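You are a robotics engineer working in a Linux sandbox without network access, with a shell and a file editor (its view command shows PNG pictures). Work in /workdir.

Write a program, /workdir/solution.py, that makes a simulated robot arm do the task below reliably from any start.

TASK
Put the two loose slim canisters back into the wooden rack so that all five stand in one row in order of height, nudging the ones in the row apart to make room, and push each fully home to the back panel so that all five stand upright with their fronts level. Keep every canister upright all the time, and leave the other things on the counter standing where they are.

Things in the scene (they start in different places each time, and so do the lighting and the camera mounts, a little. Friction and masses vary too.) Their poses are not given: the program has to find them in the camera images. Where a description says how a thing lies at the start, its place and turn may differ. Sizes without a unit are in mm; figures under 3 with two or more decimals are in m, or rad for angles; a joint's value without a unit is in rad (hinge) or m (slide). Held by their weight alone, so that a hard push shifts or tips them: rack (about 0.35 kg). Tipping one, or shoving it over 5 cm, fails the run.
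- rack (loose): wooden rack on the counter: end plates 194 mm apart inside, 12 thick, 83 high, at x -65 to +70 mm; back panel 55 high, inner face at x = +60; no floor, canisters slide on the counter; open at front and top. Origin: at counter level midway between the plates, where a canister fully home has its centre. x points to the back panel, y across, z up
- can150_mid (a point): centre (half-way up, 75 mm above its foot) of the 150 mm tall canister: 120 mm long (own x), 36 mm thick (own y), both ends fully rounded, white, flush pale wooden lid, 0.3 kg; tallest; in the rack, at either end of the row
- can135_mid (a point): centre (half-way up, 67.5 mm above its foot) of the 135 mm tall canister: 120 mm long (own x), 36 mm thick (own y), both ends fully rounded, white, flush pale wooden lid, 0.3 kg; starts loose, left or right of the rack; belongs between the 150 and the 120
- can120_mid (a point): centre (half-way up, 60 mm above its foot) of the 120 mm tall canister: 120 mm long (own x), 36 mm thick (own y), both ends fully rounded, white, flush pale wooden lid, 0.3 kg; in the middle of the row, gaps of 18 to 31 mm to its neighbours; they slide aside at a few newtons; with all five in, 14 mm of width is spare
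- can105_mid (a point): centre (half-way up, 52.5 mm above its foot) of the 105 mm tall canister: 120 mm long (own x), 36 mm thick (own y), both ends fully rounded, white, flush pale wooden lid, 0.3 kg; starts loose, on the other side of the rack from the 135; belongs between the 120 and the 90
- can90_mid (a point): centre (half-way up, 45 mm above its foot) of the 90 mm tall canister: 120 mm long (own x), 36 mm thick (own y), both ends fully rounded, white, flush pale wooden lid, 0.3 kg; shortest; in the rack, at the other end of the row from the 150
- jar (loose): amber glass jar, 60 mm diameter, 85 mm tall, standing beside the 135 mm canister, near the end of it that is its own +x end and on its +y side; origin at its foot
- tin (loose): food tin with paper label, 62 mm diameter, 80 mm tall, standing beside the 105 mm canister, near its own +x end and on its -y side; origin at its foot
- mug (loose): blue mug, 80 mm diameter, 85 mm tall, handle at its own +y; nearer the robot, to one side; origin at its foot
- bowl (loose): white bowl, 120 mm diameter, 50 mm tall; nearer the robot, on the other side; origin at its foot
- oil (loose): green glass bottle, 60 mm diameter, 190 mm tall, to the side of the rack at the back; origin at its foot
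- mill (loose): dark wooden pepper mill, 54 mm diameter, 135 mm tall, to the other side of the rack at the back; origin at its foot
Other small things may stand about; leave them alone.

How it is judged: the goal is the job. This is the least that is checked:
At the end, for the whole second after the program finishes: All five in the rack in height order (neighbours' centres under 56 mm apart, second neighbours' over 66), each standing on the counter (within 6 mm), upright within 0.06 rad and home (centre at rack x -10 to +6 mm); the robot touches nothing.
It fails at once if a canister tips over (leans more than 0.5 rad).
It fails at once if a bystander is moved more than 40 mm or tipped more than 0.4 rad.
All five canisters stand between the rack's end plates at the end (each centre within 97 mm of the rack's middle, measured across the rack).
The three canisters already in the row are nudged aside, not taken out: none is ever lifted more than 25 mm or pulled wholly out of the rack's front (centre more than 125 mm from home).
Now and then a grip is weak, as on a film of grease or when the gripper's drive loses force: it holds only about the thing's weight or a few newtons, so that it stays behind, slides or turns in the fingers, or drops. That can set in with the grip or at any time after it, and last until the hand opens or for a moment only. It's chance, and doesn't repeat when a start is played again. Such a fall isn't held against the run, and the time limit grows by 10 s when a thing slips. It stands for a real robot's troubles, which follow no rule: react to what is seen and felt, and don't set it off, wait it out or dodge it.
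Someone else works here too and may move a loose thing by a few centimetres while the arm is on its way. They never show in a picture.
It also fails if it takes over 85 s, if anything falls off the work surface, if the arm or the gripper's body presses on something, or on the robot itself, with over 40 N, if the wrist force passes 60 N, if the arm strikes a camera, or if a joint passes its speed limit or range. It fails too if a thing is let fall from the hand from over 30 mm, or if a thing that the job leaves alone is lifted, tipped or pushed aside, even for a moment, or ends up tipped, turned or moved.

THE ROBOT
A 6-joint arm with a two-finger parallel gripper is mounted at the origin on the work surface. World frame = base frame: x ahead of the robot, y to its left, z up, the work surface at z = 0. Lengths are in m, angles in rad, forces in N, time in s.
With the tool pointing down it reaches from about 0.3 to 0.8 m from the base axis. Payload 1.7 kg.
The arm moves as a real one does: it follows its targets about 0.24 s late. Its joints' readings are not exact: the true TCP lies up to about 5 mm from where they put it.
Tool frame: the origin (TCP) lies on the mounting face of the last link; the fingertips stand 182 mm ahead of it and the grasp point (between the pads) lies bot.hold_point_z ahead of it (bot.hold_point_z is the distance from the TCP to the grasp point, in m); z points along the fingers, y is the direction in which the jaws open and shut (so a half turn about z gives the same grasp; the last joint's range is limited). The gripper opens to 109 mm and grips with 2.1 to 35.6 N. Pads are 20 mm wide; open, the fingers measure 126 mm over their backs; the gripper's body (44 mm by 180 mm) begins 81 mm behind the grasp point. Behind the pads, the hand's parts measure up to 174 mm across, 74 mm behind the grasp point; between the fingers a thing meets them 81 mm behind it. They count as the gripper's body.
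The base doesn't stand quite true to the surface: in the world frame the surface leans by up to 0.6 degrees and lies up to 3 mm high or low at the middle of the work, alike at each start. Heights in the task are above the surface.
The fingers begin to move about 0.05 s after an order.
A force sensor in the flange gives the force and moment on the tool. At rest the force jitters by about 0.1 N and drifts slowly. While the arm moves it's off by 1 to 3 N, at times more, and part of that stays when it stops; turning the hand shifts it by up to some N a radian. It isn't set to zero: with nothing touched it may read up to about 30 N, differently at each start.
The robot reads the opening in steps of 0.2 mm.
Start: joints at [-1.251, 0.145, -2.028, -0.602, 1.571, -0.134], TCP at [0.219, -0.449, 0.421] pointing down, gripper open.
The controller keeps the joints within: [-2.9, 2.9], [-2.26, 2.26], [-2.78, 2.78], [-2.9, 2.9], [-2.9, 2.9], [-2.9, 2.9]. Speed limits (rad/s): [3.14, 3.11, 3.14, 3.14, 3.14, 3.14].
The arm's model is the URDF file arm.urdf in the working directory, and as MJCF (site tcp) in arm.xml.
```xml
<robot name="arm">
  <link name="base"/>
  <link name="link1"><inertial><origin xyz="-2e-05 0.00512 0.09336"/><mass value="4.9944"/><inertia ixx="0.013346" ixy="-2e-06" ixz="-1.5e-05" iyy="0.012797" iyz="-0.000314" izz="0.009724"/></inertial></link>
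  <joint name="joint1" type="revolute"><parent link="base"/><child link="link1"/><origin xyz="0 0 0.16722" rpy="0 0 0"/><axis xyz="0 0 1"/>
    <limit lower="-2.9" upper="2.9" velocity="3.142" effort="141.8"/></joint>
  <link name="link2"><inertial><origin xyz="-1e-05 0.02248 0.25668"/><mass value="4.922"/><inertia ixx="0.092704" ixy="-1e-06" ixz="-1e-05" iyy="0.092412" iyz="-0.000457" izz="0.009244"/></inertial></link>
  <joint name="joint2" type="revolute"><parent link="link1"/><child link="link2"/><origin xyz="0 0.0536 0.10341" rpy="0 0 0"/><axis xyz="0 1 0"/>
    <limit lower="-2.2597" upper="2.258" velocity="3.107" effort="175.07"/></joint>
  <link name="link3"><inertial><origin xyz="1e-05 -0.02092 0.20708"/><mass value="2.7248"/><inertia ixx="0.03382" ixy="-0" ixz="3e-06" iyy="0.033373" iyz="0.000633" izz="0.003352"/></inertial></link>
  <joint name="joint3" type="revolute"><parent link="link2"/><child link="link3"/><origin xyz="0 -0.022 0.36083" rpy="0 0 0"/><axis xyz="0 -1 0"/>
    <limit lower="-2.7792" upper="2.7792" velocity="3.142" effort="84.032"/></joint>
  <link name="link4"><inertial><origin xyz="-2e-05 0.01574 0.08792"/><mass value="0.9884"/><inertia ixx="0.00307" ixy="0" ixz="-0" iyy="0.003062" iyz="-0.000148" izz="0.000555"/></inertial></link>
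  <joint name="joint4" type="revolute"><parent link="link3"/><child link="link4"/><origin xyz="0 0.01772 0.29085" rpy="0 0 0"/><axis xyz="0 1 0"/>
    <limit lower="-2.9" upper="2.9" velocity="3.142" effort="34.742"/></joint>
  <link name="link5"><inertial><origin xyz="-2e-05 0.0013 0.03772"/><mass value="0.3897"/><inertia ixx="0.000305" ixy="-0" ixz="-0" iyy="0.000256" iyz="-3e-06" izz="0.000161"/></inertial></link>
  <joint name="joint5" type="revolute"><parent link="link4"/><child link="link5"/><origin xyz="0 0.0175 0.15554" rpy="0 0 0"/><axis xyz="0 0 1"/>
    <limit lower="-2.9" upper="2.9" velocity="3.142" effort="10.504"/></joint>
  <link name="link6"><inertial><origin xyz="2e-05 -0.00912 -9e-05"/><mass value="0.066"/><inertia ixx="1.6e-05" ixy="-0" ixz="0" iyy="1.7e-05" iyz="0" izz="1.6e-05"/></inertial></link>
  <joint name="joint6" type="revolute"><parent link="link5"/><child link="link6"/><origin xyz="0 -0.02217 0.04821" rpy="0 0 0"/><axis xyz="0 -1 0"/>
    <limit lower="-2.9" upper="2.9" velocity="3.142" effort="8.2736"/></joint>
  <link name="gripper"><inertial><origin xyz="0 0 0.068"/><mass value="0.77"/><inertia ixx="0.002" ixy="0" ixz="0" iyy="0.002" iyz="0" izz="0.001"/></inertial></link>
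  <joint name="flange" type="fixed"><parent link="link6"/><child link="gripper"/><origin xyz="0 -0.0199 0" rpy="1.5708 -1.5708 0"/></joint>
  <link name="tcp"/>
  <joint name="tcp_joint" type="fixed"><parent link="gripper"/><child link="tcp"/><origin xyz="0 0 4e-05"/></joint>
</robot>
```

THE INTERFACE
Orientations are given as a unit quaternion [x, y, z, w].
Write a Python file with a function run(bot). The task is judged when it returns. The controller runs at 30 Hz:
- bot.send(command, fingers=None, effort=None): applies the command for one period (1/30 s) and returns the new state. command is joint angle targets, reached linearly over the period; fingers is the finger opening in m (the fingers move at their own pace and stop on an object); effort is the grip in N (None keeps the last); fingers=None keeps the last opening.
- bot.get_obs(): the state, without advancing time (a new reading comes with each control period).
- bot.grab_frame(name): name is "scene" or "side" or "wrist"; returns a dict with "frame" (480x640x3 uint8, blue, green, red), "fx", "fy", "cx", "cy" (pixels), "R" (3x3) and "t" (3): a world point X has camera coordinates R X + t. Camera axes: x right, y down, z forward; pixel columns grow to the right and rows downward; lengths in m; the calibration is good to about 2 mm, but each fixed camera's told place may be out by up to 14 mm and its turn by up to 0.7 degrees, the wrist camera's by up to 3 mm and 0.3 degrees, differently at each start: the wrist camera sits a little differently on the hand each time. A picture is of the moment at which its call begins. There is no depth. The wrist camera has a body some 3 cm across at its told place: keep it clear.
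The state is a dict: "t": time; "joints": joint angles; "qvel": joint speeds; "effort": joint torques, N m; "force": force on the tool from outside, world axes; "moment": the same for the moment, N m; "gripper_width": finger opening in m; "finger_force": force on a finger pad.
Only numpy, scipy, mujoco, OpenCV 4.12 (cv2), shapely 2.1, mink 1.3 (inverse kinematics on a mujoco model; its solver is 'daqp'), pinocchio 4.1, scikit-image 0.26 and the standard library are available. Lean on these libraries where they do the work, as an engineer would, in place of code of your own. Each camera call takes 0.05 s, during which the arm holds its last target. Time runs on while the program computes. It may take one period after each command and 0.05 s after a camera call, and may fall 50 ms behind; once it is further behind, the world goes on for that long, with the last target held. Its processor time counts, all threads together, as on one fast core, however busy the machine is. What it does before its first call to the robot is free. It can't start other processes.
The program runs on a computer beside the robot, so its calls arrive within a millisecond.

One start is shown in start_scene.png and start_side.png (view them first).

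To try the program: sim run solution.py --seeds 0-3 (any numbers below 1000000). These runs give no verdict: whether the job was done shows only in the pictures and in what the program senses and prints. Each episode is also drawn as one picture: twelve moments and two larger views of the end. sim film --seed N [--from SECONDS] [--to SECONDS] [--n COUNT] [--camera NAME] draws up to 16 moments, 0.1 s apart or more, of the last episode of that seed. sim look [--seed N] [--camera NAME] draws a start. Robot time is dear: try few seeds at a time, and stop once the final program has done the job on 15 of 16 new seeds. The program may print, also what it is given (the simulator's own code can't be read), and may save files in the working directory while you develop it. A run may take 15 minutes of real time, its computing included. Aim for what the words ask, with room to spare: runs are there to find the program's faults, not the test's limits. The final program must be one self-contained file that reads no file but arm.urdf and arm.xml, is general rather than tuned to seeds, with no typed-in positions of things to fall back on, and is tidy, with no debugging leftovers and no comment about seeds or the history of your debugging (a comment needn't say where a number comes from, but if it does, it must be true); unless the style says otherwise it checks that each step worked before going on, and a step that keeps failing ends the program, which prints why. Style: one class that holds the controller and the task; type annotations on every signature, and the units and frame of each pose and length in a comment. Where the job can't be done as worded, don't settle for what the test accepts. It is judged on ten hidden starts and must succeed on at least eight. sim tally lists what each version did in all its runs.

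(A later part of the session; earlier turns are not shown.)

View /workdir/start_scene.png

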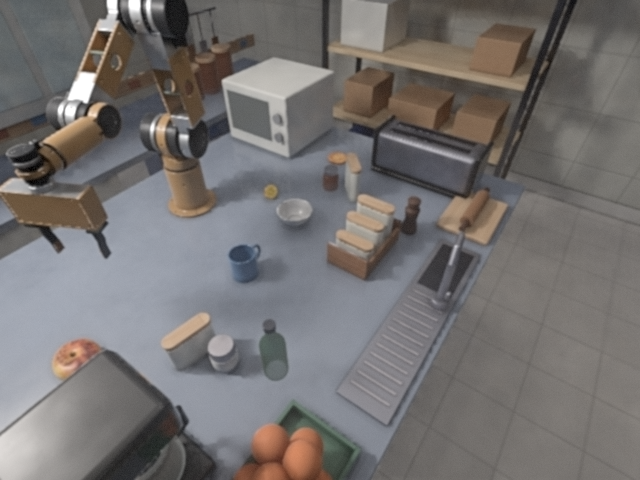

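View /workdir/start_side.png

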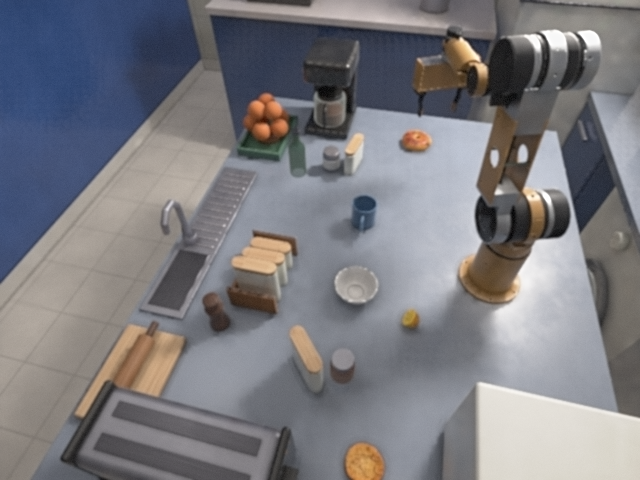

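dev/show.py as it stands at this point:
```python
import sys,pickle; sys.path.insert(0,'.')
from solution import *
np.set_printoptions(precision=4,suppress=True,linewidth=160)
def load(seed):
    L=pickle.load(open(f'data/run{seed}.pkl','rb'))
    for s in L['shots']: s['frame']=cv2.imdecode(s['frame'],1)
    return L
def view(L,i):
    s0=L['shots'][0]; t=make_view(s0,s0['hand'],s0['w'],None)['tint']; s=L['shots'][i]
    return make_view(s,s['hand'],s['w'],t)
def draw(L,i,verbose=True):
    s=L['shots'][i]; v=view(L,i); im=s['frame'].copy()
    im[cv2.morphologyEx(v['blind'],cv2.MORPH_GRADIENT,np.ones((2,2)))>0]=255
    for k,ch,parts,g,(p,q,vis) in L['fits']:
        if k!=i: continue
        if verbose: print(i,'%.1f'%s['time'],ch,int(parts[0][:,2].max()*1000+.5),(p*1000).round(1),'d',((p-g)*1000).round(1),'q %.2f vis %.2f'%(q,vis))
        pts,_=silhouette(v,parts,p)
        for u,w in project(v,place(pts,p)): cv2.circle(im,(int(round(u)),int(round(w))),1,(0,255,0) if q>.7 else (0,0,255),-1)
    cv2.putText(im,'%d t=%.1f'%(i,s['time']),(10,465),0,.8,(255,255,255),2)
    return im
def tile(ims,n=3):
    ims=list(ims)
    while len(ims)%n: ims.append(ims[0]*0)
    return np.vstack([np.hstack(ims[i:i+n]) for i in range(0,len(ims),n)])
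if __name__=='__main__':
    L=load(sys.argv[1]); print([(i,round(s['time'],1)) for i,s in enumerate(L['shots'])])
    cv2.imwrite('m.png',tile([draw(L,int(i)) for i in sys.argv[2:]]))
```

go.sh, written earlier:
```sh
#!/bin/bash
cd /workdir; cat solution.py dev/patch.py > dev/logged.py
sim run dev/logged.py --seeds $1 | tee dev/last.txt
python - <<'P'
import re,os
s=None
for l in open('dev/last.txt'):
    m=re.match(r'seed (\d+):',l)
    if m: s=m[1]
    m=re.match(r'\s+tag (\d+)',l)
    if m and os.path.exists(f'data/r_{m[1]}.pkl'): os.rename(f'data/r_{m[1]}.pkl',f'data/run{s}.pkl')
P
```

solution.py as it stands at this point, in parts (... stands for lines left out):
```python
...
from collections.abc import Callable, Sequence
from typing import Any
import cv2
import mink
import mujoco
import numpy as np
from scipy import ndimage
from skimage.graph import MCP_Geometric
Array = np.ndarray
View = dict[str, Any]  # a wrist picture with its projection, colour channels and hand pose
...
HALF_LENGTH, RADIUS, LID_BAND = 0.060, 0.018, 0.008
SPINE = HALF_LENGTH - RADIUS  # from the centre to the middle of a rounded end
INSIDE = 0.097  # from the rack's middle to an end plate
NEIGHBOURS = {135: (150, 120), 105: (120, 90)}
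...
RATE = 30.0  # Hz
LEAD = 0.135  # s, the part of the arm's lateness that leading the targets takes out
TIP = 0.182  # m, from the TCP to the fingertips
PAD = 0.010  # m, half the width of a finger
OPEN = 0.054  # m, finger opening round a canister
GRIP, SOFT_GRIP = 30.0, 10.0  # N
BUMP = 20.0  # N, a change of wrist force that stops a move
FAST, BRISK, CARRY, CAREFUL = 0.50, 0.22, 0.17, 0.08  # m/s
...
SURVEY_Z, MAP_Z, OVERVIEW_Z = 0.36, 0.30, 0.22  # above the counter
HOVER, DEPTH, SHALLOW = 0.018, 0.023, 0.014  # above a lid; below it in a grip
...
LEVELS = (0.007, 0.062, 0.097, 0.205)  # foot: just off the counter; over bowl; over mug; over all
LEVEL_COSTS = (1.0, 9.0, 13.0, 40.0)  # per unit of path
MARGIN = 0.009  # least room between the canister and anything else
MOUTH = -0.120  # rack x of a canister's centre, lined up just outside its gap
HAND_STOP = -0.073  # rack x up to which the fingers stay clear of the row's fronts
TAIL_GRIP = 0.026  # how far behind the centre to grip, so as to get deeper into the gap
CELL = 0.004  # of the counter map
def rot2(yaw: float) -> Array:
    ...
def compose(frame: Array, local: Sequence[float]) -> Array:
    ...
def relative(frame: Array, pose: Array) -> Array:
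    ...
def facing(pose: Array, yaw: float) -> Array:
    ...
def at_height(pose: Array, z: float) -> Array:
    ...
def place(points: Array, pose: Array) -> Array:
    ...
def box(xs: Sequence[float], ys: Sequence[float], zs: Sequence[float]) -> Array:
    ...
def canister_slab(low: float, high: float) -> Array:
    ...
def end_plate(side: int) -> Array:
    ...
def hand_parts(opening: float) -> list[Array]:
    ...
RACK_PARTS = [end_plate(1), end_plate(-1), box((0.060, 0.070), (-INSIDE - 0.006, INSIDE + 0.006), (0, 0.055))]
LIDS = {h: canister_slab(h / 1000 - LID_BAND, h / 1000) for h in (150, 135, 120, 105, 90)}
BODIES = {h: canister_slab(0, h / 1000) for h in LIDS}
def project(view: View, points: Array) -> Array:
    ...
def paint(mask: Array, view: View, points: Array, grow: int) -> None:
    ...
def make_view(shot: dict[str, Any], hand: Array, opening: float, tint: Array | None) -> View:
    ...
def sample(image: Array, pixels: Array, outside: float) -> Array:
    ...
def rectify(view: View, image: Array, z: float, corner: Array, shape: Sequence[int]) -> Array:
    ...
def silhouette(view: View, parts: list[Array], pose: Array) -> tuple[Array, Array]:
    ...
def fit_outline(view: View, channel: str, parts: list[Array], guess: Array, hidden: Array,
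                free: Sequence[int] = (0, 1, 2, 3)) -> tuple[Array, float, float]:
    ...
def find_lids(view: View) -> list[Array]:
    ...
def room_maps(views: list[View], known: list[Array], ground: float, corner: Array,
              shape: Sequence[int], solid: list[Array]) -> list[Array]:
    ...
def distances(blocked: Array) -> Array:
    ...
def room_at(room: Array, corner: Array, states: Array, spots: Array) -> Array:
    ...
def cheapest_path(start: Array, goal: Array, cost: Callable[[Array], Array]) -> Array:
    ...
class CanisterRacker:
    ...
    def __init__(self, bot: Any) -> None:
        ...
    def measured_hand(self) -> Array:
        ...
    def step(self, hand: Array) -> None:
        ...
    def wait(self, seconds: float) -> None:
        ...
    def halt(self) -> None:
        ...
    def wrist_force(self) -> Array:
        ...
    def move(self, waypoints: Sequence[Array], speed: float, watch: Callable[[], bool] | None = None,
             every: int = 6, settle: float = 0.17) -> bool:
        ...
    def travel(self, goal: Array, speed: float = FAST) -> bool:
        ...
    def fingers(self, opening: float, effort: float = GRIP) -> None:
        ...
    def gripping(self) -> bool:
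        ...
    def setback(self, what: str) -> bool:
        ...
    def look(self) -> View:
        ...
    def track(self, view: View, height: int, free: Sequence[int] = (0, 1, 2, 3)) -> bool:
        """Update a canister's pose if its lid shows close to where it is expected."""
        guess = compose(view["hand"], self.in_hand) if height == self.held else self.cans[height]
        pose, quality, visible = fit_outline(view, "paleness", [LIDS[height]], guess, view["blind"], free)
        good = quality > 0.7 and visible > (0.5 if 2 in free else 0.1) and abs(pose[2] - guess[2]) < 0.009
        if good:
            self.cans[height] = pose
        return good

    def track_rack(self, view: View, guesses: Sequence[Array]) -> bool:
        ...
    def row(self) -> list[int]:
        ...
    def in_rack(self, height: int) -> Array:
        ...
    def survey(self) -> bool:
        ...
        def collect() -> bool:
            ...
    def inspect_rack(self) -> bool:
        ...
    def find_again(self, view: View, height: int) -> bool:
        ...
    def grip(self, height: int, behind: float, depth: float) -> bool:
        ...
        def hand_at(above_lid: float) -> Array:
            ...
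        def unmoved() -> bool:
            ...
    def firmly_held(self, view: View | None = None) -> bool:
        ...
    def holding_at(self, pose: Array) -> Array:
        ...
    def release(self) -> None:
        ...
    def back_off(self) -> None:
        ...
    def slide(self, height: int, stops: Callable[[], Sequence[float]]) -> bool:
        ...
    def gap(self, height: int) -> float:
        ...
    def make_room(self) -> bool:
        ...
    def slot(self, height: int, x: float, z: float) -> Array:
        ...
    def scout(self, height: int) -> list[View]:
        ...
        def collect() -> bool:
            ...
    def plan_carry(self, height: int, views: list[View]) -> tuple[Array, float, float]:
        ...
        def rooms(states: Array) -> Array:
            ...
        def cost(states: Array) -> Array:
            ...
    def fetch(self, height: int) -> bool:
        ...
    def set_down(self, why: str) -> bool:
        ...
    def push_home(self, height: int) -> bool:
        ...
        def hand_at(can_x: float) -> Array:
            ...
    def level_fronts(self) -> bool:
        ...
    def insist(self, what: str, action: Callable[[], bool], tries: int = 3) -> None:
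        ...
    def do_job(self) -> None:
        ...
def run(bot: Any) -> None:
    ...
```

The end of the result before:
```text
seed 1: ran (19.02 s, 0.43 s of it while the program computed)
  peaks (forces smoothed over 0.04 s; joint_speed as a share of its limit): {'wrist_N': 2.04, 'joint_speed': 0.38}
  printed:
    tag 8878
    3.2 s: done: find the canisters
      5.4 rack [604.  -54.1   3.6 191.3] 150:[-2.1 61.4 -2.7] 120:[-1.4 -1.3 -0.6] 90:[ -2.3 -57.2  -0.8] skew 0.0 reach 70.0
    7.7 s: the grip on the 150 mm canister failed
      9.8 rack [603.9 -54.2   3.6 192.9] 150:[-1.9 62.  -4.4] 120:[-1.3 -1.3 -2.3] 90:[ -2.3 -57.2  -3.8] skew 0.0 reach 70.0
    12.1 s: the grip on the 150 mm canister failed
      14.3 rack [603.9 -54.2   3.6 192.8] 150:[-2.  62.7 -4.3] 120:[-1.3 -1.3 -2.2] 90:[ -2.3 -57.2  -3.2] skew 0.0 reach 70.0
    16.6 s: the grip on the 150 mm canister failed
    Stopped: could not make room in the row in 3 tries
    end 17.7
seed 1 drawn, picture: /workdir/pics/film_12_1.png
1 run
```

```bash
cd /workdir; python dev/show.py 1 9 10 11 12 | tail -12; python - <<'E'
import sys; sys.path.insert(0,'dev')
from show import *
L=load(1); g=np.array(L['log'])
print(g[(g[:,0]>7.1)&(g[:,0]<8.1)][:,[0,1,2,3,11,12,13,14,15]])
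E
```

View /workdir/m.png

```text
[(0, 0.3), (1, 0.7), (2, 1.0), (3, 1.4), (4, 1.7), (5, 2.0), (6, 2.4), (7, 2.8), (8, 3.1), (9, 5.4), (10, 6.5), (11, 7.4), (12, 7.7), (13, 9.8), (14, 11.0), (15, 11.8), (16, 12.1), (17, 14.3), (18, 15.4), (19, 16.3), (20, 16.6)]
9 5.4 paleness 150 [590.3   5.7   2.4 188.6] d [-0.5 -0.1 -2.  -0.5] q 0.91 vis 1.00
9 5.4 paleness 120 [602.9 -55.7   3.5 190.7] d [-0.6  0.1  1.5  2.1] q 1.00 vis 1.00
9 5.4 paleness 90 [ 612.6 -110.7    4.9  190.5] d [-1.  -0.3  5.1  6.1] q 1.00 vis 1.00
9 5.4 warmth 83 [604.  -54.1   3.6 191.3] d [0.6 1.7 0.  2.7] q 0.75 vis 0.52
9 5.4 warmth 83 [604.  -54.1   3.6 191.3] d [-1.7 13.5  0.   2.6] q 0.75 vis 0.52
9 5.4 warmth 83 [602.5 -46.1   3.6 189.8] d [ 1.3 -2.1  0.   1.2] q 0.76 vis 0.39
10 6.5 paleness 150 [590.2   5.6   2.9 190.1] d [-0.1 -0.1  0.5  1.5] q 1.00 vis 0.87
11 7.4 paleness 150 [590.2   5.7   2.8 189.2] d [ 0.1  0.1 -0.1 -0.9] q 1.00 vis 0.64
12 7.7 paleness 150 [589.8   8.3   4.3 185.4] d [-0.5  2.5  1.4 -3.9] q 1.00 vis 0.36
[[ 7.1167  0.5902  0.0056  0.1351  2.2859  3.1162 -2.0965  0.0541  0.    ]
 [ 7.15    0.5902  0.0056  0.1339  3.0138  3.0263 -2.5773  0.0541  0.    ]
 [ 7.1833  0.5902  0.0056  0.1332  2.4432  2.1595 -3.4174  0.0541  0.    ]
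 [ 7.2167  0.5902  0.0056  0.133   3.297   2.4739 -3.149   0.0541  0.    ]
 [ 7.25    0.5902  0.0056  0.1329  2.7924  1.8946 -3.187   0.0541  0.    ]
 [ 7.2833  0.5902  0.0056  0.1329  3.2831  1.578  -3.1151  0.0541  0.    ]
 [ 7.3167  0.5902  0.0056  0.1329  2.9773  1.7634 -2.4625  0.0541  0.    ]
 [ 7.35    0.5902  0.0056  0.1329  2.6275  1.6115 -2.3376  0.0541  0.    ]
 [ 7.3833  0.5902  0.0056  0.1329  3.0413  1.929  -2.1881  0.0541  0.    ]
 [ 7.4667  0.5902  0.0056  0.1329  3.1674  1.7657 -1.9755  0.0541  0.    ]
 [ 7.5     0.5902  0.0056  0.1329  2.9653  2.1043 -2.1561  0.0535  0.    ]
 [ 7.5333  0.5902  0.0056  0.1329  3.0102  1.9586 -2.746   0.0505  0.    ]
 [ 7.5667  0.5902  0.0056  0.1329  2.735   1.9909 -2.3687  0.0466  0.    ]
 [ 7.6     0.5902  0.0056  0.1329  3.148   2.0422 -2.2241  0.042   0.    ]
 [ 7.6333  0.5902  0.0056  0.1329  3.2871  1.8477 -1.9557  0.037   0.1688]
 [ 7.6667  0.5902  0.0056  0.1329  3.6852  2.2837 -1.6833  0.036  29.7376]
 [ 7.7     0.5902  0.0056  0.1329  3.8185  1.9208 -0.4159  0.036  29.7335]
 [ 7.7833  0.5902  0.0056  0.1329  3.6437  1.9364 -0.5689  0.036  29.7343]
 [ 7.8167  0.5902  0.0056  0.1329  2.9316  1.1125 -1.7614  0.0366  0.0113]
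 [ 7.85    0.5902  0.0056  0.1329  2.9782  1.9301 -2.3367  0.0393  0.0545]
 [ 7.8833  0.5902  0.0056  0.1329  3.1525  1.8098 -2.5956  0.0435  0.    ]
 [ 7.9167  0.5902  0.0056  0.1329  2.9342  1.7699 -2.4496  0.0468  0.    ]
 [ 7.95    0.5902  0.0056  0.1329  3.2816  1.7672 -2.5807  0.0485  0.    ]
 [ 7.9833  0.5902  0.0056  0.1329  3.2356  1.5921 -2.4426  0.0493  0.    ]
 [ 8.0167  0.5902  0.0056  0.1329  3.1654  1.8673 -2.2446  0.0495  0.    ]
 [ 8.05    0.5902  0.0056  0.1329  3.0488  2.21   -2.5107  0.0497  0.    ]
 [ 8.0833  0.5902  0.0056  0.133   3.1896  1.8525 -2.1739  0.0499  0.    ]]
```

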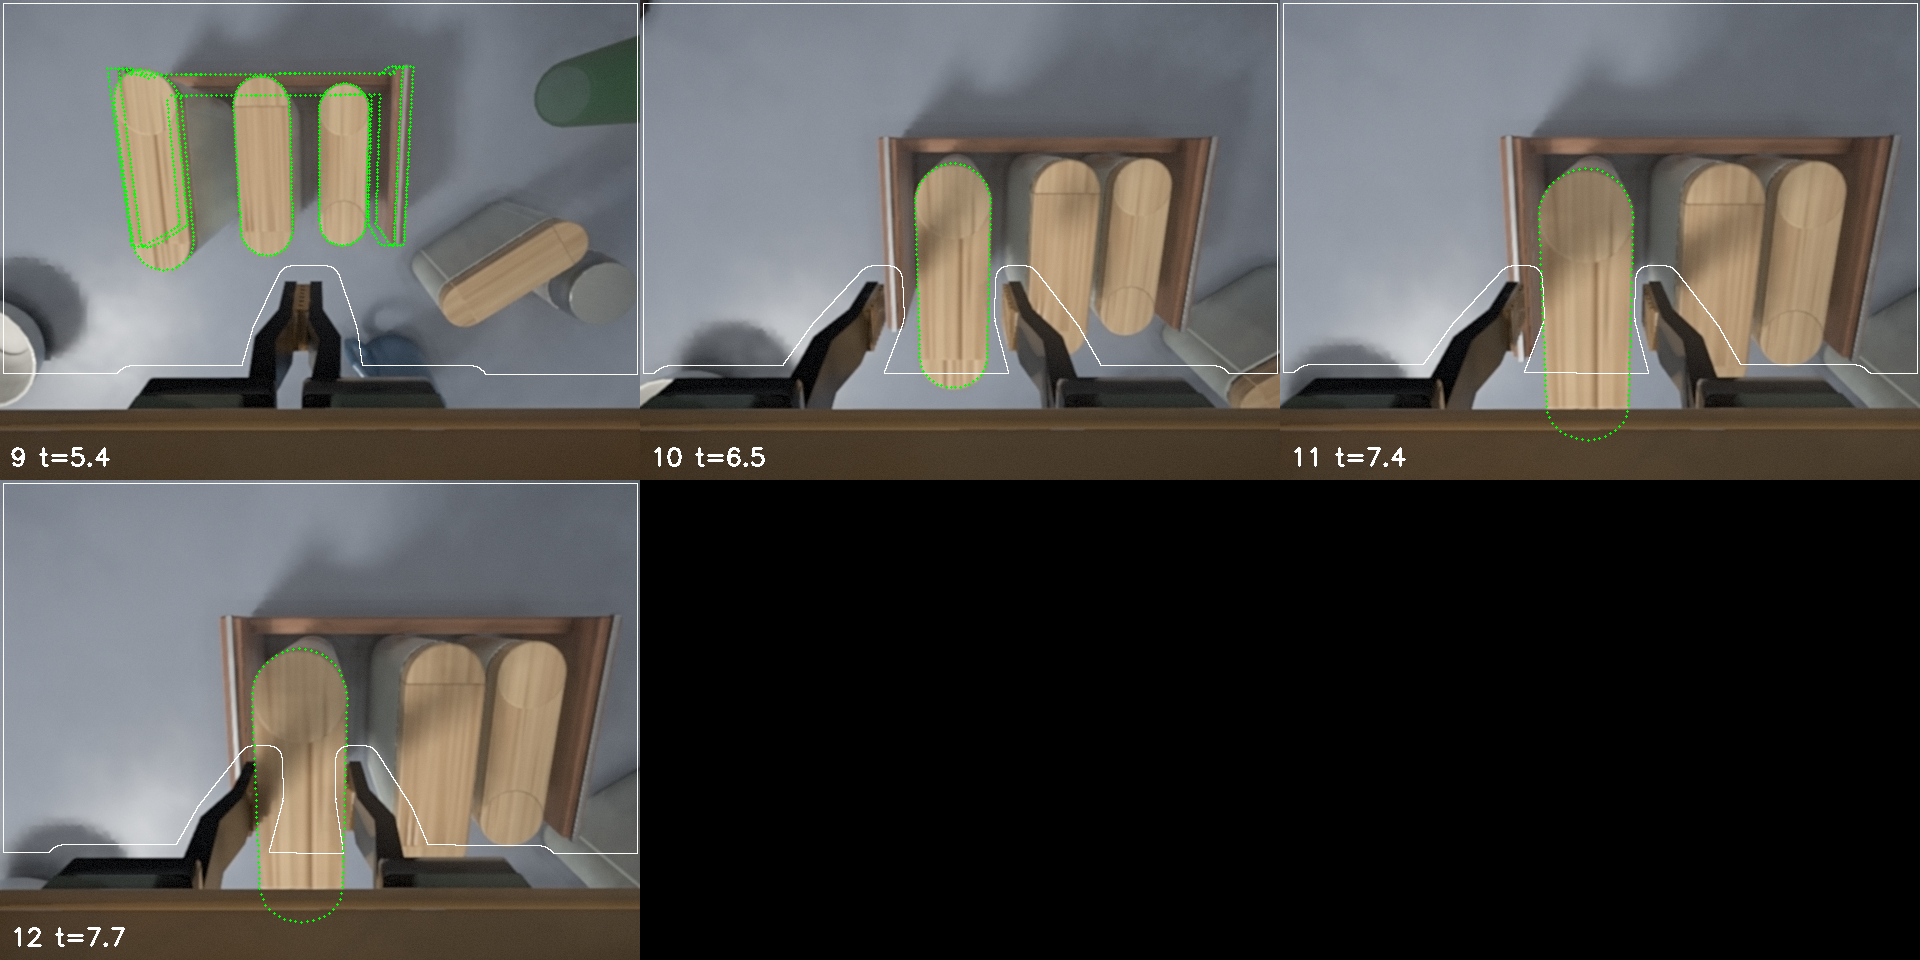

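```bash
cd /workdir; sed -i 's/visible > (0.5 if 2 in free else 0.1)/visible > (0.25 if 2 in free else 0.1)/' solution.py; dev/go.sh 1
```

```text
seed 1: ran (38.72 s, 0.37 s of it while the program computed)
  peaks (forces smoothed over 0.04 s; joint_speed as a share of its limit): {'wrist_N': 7.02, 'joint_speed': 0.38}
  printed:
    tag 8878
    3.2 s: done: find the canisters
      5.3 rack [604.  -54.1   3.6 191.1] 150:[-2.1 61.3 -2. ] 120:[-1.4 -1.3 -0.6] 90:[ -2.3 -57.2  -0.8] skew 0.0 reach 70.0
      15.5 rack [603.8 -55.1   3.6 193.9] 150:[-0.9 79.9 -4.7] 120:[-0.1  1.8  0.3] 90:[ -2.6 -78.    0.3] skew 2.4 reach 70.0
    15.5 s: done: make room in the row
      17.6 plan 0.15s 105 n 22 levels [0.007, 0.205] raised 8 (0.026, 0.023)
    29.4 s: done: fetch the 105 mm canister
    33.8 s: done: push the 105 mm canister home
    34.9 s: a canister of the row is not to be seen
      34.9 rack [603.3 -53.2   3.3 195.5] 150:[-0.6 78.  -6.2] 120:[ 0.   0.  -0.2] 105:[  0.6 -41.5 -36.8] 90:[ -3.  -80.2  -1.3] skew 2.2 reach 67.6
    35.9 s: a canister of the row is not to be seen
      35.9 rack [603.3 -53.3   3.5 194.5] 150:[-0.8 78.1 -5.2] 120:[ 0.   0.  -0.1] 105:[  0.6 -41.5 -33.9] 90:[ -2.9 -80.2  -0.3] skew 2.2 reach 67.6
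    37.0 s: a canister of the row is not to be seen
      37.0 rack [603.3 -53.3   3.6 194. ] 150:[-0.8 78.2 -4.4] 120:[ 0.   0.  -0.1] 105:[  0.6 -41.5 -33.1] 90:[ -2.9 -80.1   0.2] skew 2.2 reach 67.6
    Stopped: could not measure the row in 3 tries
    end 37.4
seed 1 drawn, picture: /workdir/pics/film_13_1.png
1 run
```

```bash
cd /workdir; cat > dev/plan.py <<'E'
import sys; sys.path.insert(0,'dev')
from show import *
def pic(L,P):
    m=P['maps']; c=P['corner']; im=np.full((*m[0].shape,3),255,np.uint8)
    for k,col in enumerate([(200,200,200),(120,160,220),(60,60,160)]): im[m[k]<0.001]=col
    im=cv2.resize(im,None,fx=4,fy=4,interpolation=cv2.INTER_NEAREST)
    for n,p in enumerate(P['path']):
        if n%3 and n!=len(P['path'])-1: continue
        pts=((place(BODIES[120],p)[:26,:2]-c)/CELL*4+2)[:,::-1].round().astype(np.int32)
        cv2.polylines(im,[pts],True,(0,160,0) if p[2]<0.02 else (255,0,0) if p[2]<0.08 else (255,0,255) if p[2]<.15 else (0,0,255),1)
    im=im[::-1,::-1]; out=np.zeros((700,950,3),np.uint8); h,w=min(700,im.shape[0]),min(950,im.shape[1]); out[:h,:w]=im[:h,:w]
    return out
if __name__=='__main__':
    ims=[]
    for s in sys.argv[1:]:
        L=pickle.load(open(f'data/run{s}.pkl','rb'))
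        for P in L['plans']:
            im=pic(L,P); cv2.putText(im,f"{s} {P['h']} shots {P['shot']-P['n']}-{P['shot']-1}",(10,690),0,.8,(0,200,0),2); ims.append(im)
    cv2.imwrite('m1.png',tile(ims,2))
E
python dev/plan.py 1; python - <<'E'
import sys; sys.path.insert(0,'dev')
from show import *
L=load(1); n=len(L['shots']);P=L['plans'][0]
idx=list(range(P['shot']-P['n'],P['shot']))+list(range(n-8,n-2))
cv2.imwrite('m.png',tile([draw(L,i) for i in idx]))
E
```

View /workdir/m.png

View /workdir/m1.png

```text
28 17.6 paleness 105 [ 560.6 -253.5    2.2 -763.4] d [1.9 0.4 0.7 2.7] q 1.00 vis 1.00
49 25.0 paleness 105 [ 491.4 -112.3  208.4   58.6] d [ 0.1  0.1 -0.1 -0.4] q 0.83 vis 0.55
50 25.3 paleness 105 [ 490.6 -112.2  207.8  204.7] d [ 0.1  0.1 -0.4 -0.2] q 0.88 vis 0.55
51 25.5 paleness 105 [ 492.6 -114.2  208.4  204.5] d [ 0.1  0.2 -0.2 -0.2] q 0.83 vis 0.55
52 25.6 paleness 105 [ 492.7 -114.5  208.3  201.8] d [ 0.1  0.1 -0.2 -0.1] q 0.83 vis 0.55
52 25.6 paleness 120 [603.7 -53.6   3.6 194.2] d [ 0.3 -0.3  0.   0. ] q 0.81 vis 0.68
52 25.6 paleness 90 [ 615.9 -132.5    5.1  194.2] d [-0.3 -0.5  0.   0. ] q 1.00 vis 0.76
53 32.5 paleness 105 [602.4 -94.8   3.6 158.7] d [ -1.9  -0.7   0.  -35.2] q 0.94 vis 0.72
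54 34.9 paleness 150 [587.5  23.2   2.2 189.3] d [-0.  -0.   0.   0.2] q 0.86 vis 1.00
54 34.9 paleness 120 [603.3 -53.2   3.2 195.3] d [-0.4  0.4 -0.4  1.2] q 1.00 vis 1.00
54 34.9 paleness 105 [611.9 -93.8   3.8 158.8] d [  0.6  -0.7   0.2 -35.1] q 0.92 vis 1.00
54 34.9 paleness 90 [ 616.2 -132.2    4.9  193. ] d [ 0.3  0.4 -0.2 -1.2] q 0.66 vis 1.00
54 34.9 paleness 120 [603.3 -53.2   3.2 195.5] d [ -0.8  -0.9   3.2 -14. ] q 1.00 vis 1.00
54 34.9 paleness 120 [603.3 -53.2   3.3 195.5] d [-0.  -0.   0.   0.1] q 1.00 vis 1.00
54 34.9 paleness 120 [ 616.2 -132.1  -25.1  192.8] d [ -3.9  -3.8 -25.1 -16.6] q 0.66 vis 1.00
54 34.9 paleness 120 [ 616.2 -132.2  -25.1  192.9] d [ 0.  -0.  -0.1  0.1] q 0.66 vis 1.00
54 34.9 paleness 120 [587.5  23.2  32.2 189.3] d [ 15.4 -16.5  32.2 -20.1] q 0.85 vis 1.00
54 34.9 paleness 120 [587.5  23.2  32.2 189.3] d [ 0.   0.  -0.  -0.1] q 0.85 vis 1.00
54 34.9 paleness 120 [ 651.6  -81.7  -20.  1685.4] d [  3.5   2.6 -20.    9.9] q 0.35 vis 1.00
54 34.9 paleness 120 [ 651.6  -81.7  -20.1 1685.6] d [ 0.   0.  -0.1  0.2] q 0.33 vis 1.00
54 34.9 paleness 120 [ 567.9  -98.8  -17.1 1863.9] d [ -8.2   1.6 -17.1 -21. ] q 0.27 vis 1.00
54 34.9 paleness 120 [ 567.1  -98.7  -18.  1847.6] d [ -0.8   0.   -0.9 -16.3] q 0.34 vis 1.00
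54 34.9 paleness 120 [611.9 -93.8 -11.1 158.8] d [ -0.3   2.5 -11.1 -50.7] q 0.91 vis 1.00
54 34.9 paleness 120 [611.9 -93.8 -11.1 158.6] d [ 0.  -0.  -0.  -0.2] q 0.92 vis 1.00
54 34.9 paleness 150 [587.5  23.2   2.2 189.3] d [-0.  0. -0.  0.] q 0.86 vis 1.00
54 34.9 paleness 120 [603.3 -53.2   3.2 195.3] d [ 0.   0.  -0.  -0.2] q 1.00 vis 1.00
54 34.9 paleness 105 [611.9 -93.8   3.8 158.7] d [ 0.  -0.  -0.   0.1] q 0.92 vis 1.00
54 34.9 paleness 90 [ 616.2 -132.2    4.9  193. ] d [ 0.3  0.4 -0.2 -1.2] q 0.66 vis 1.00
```

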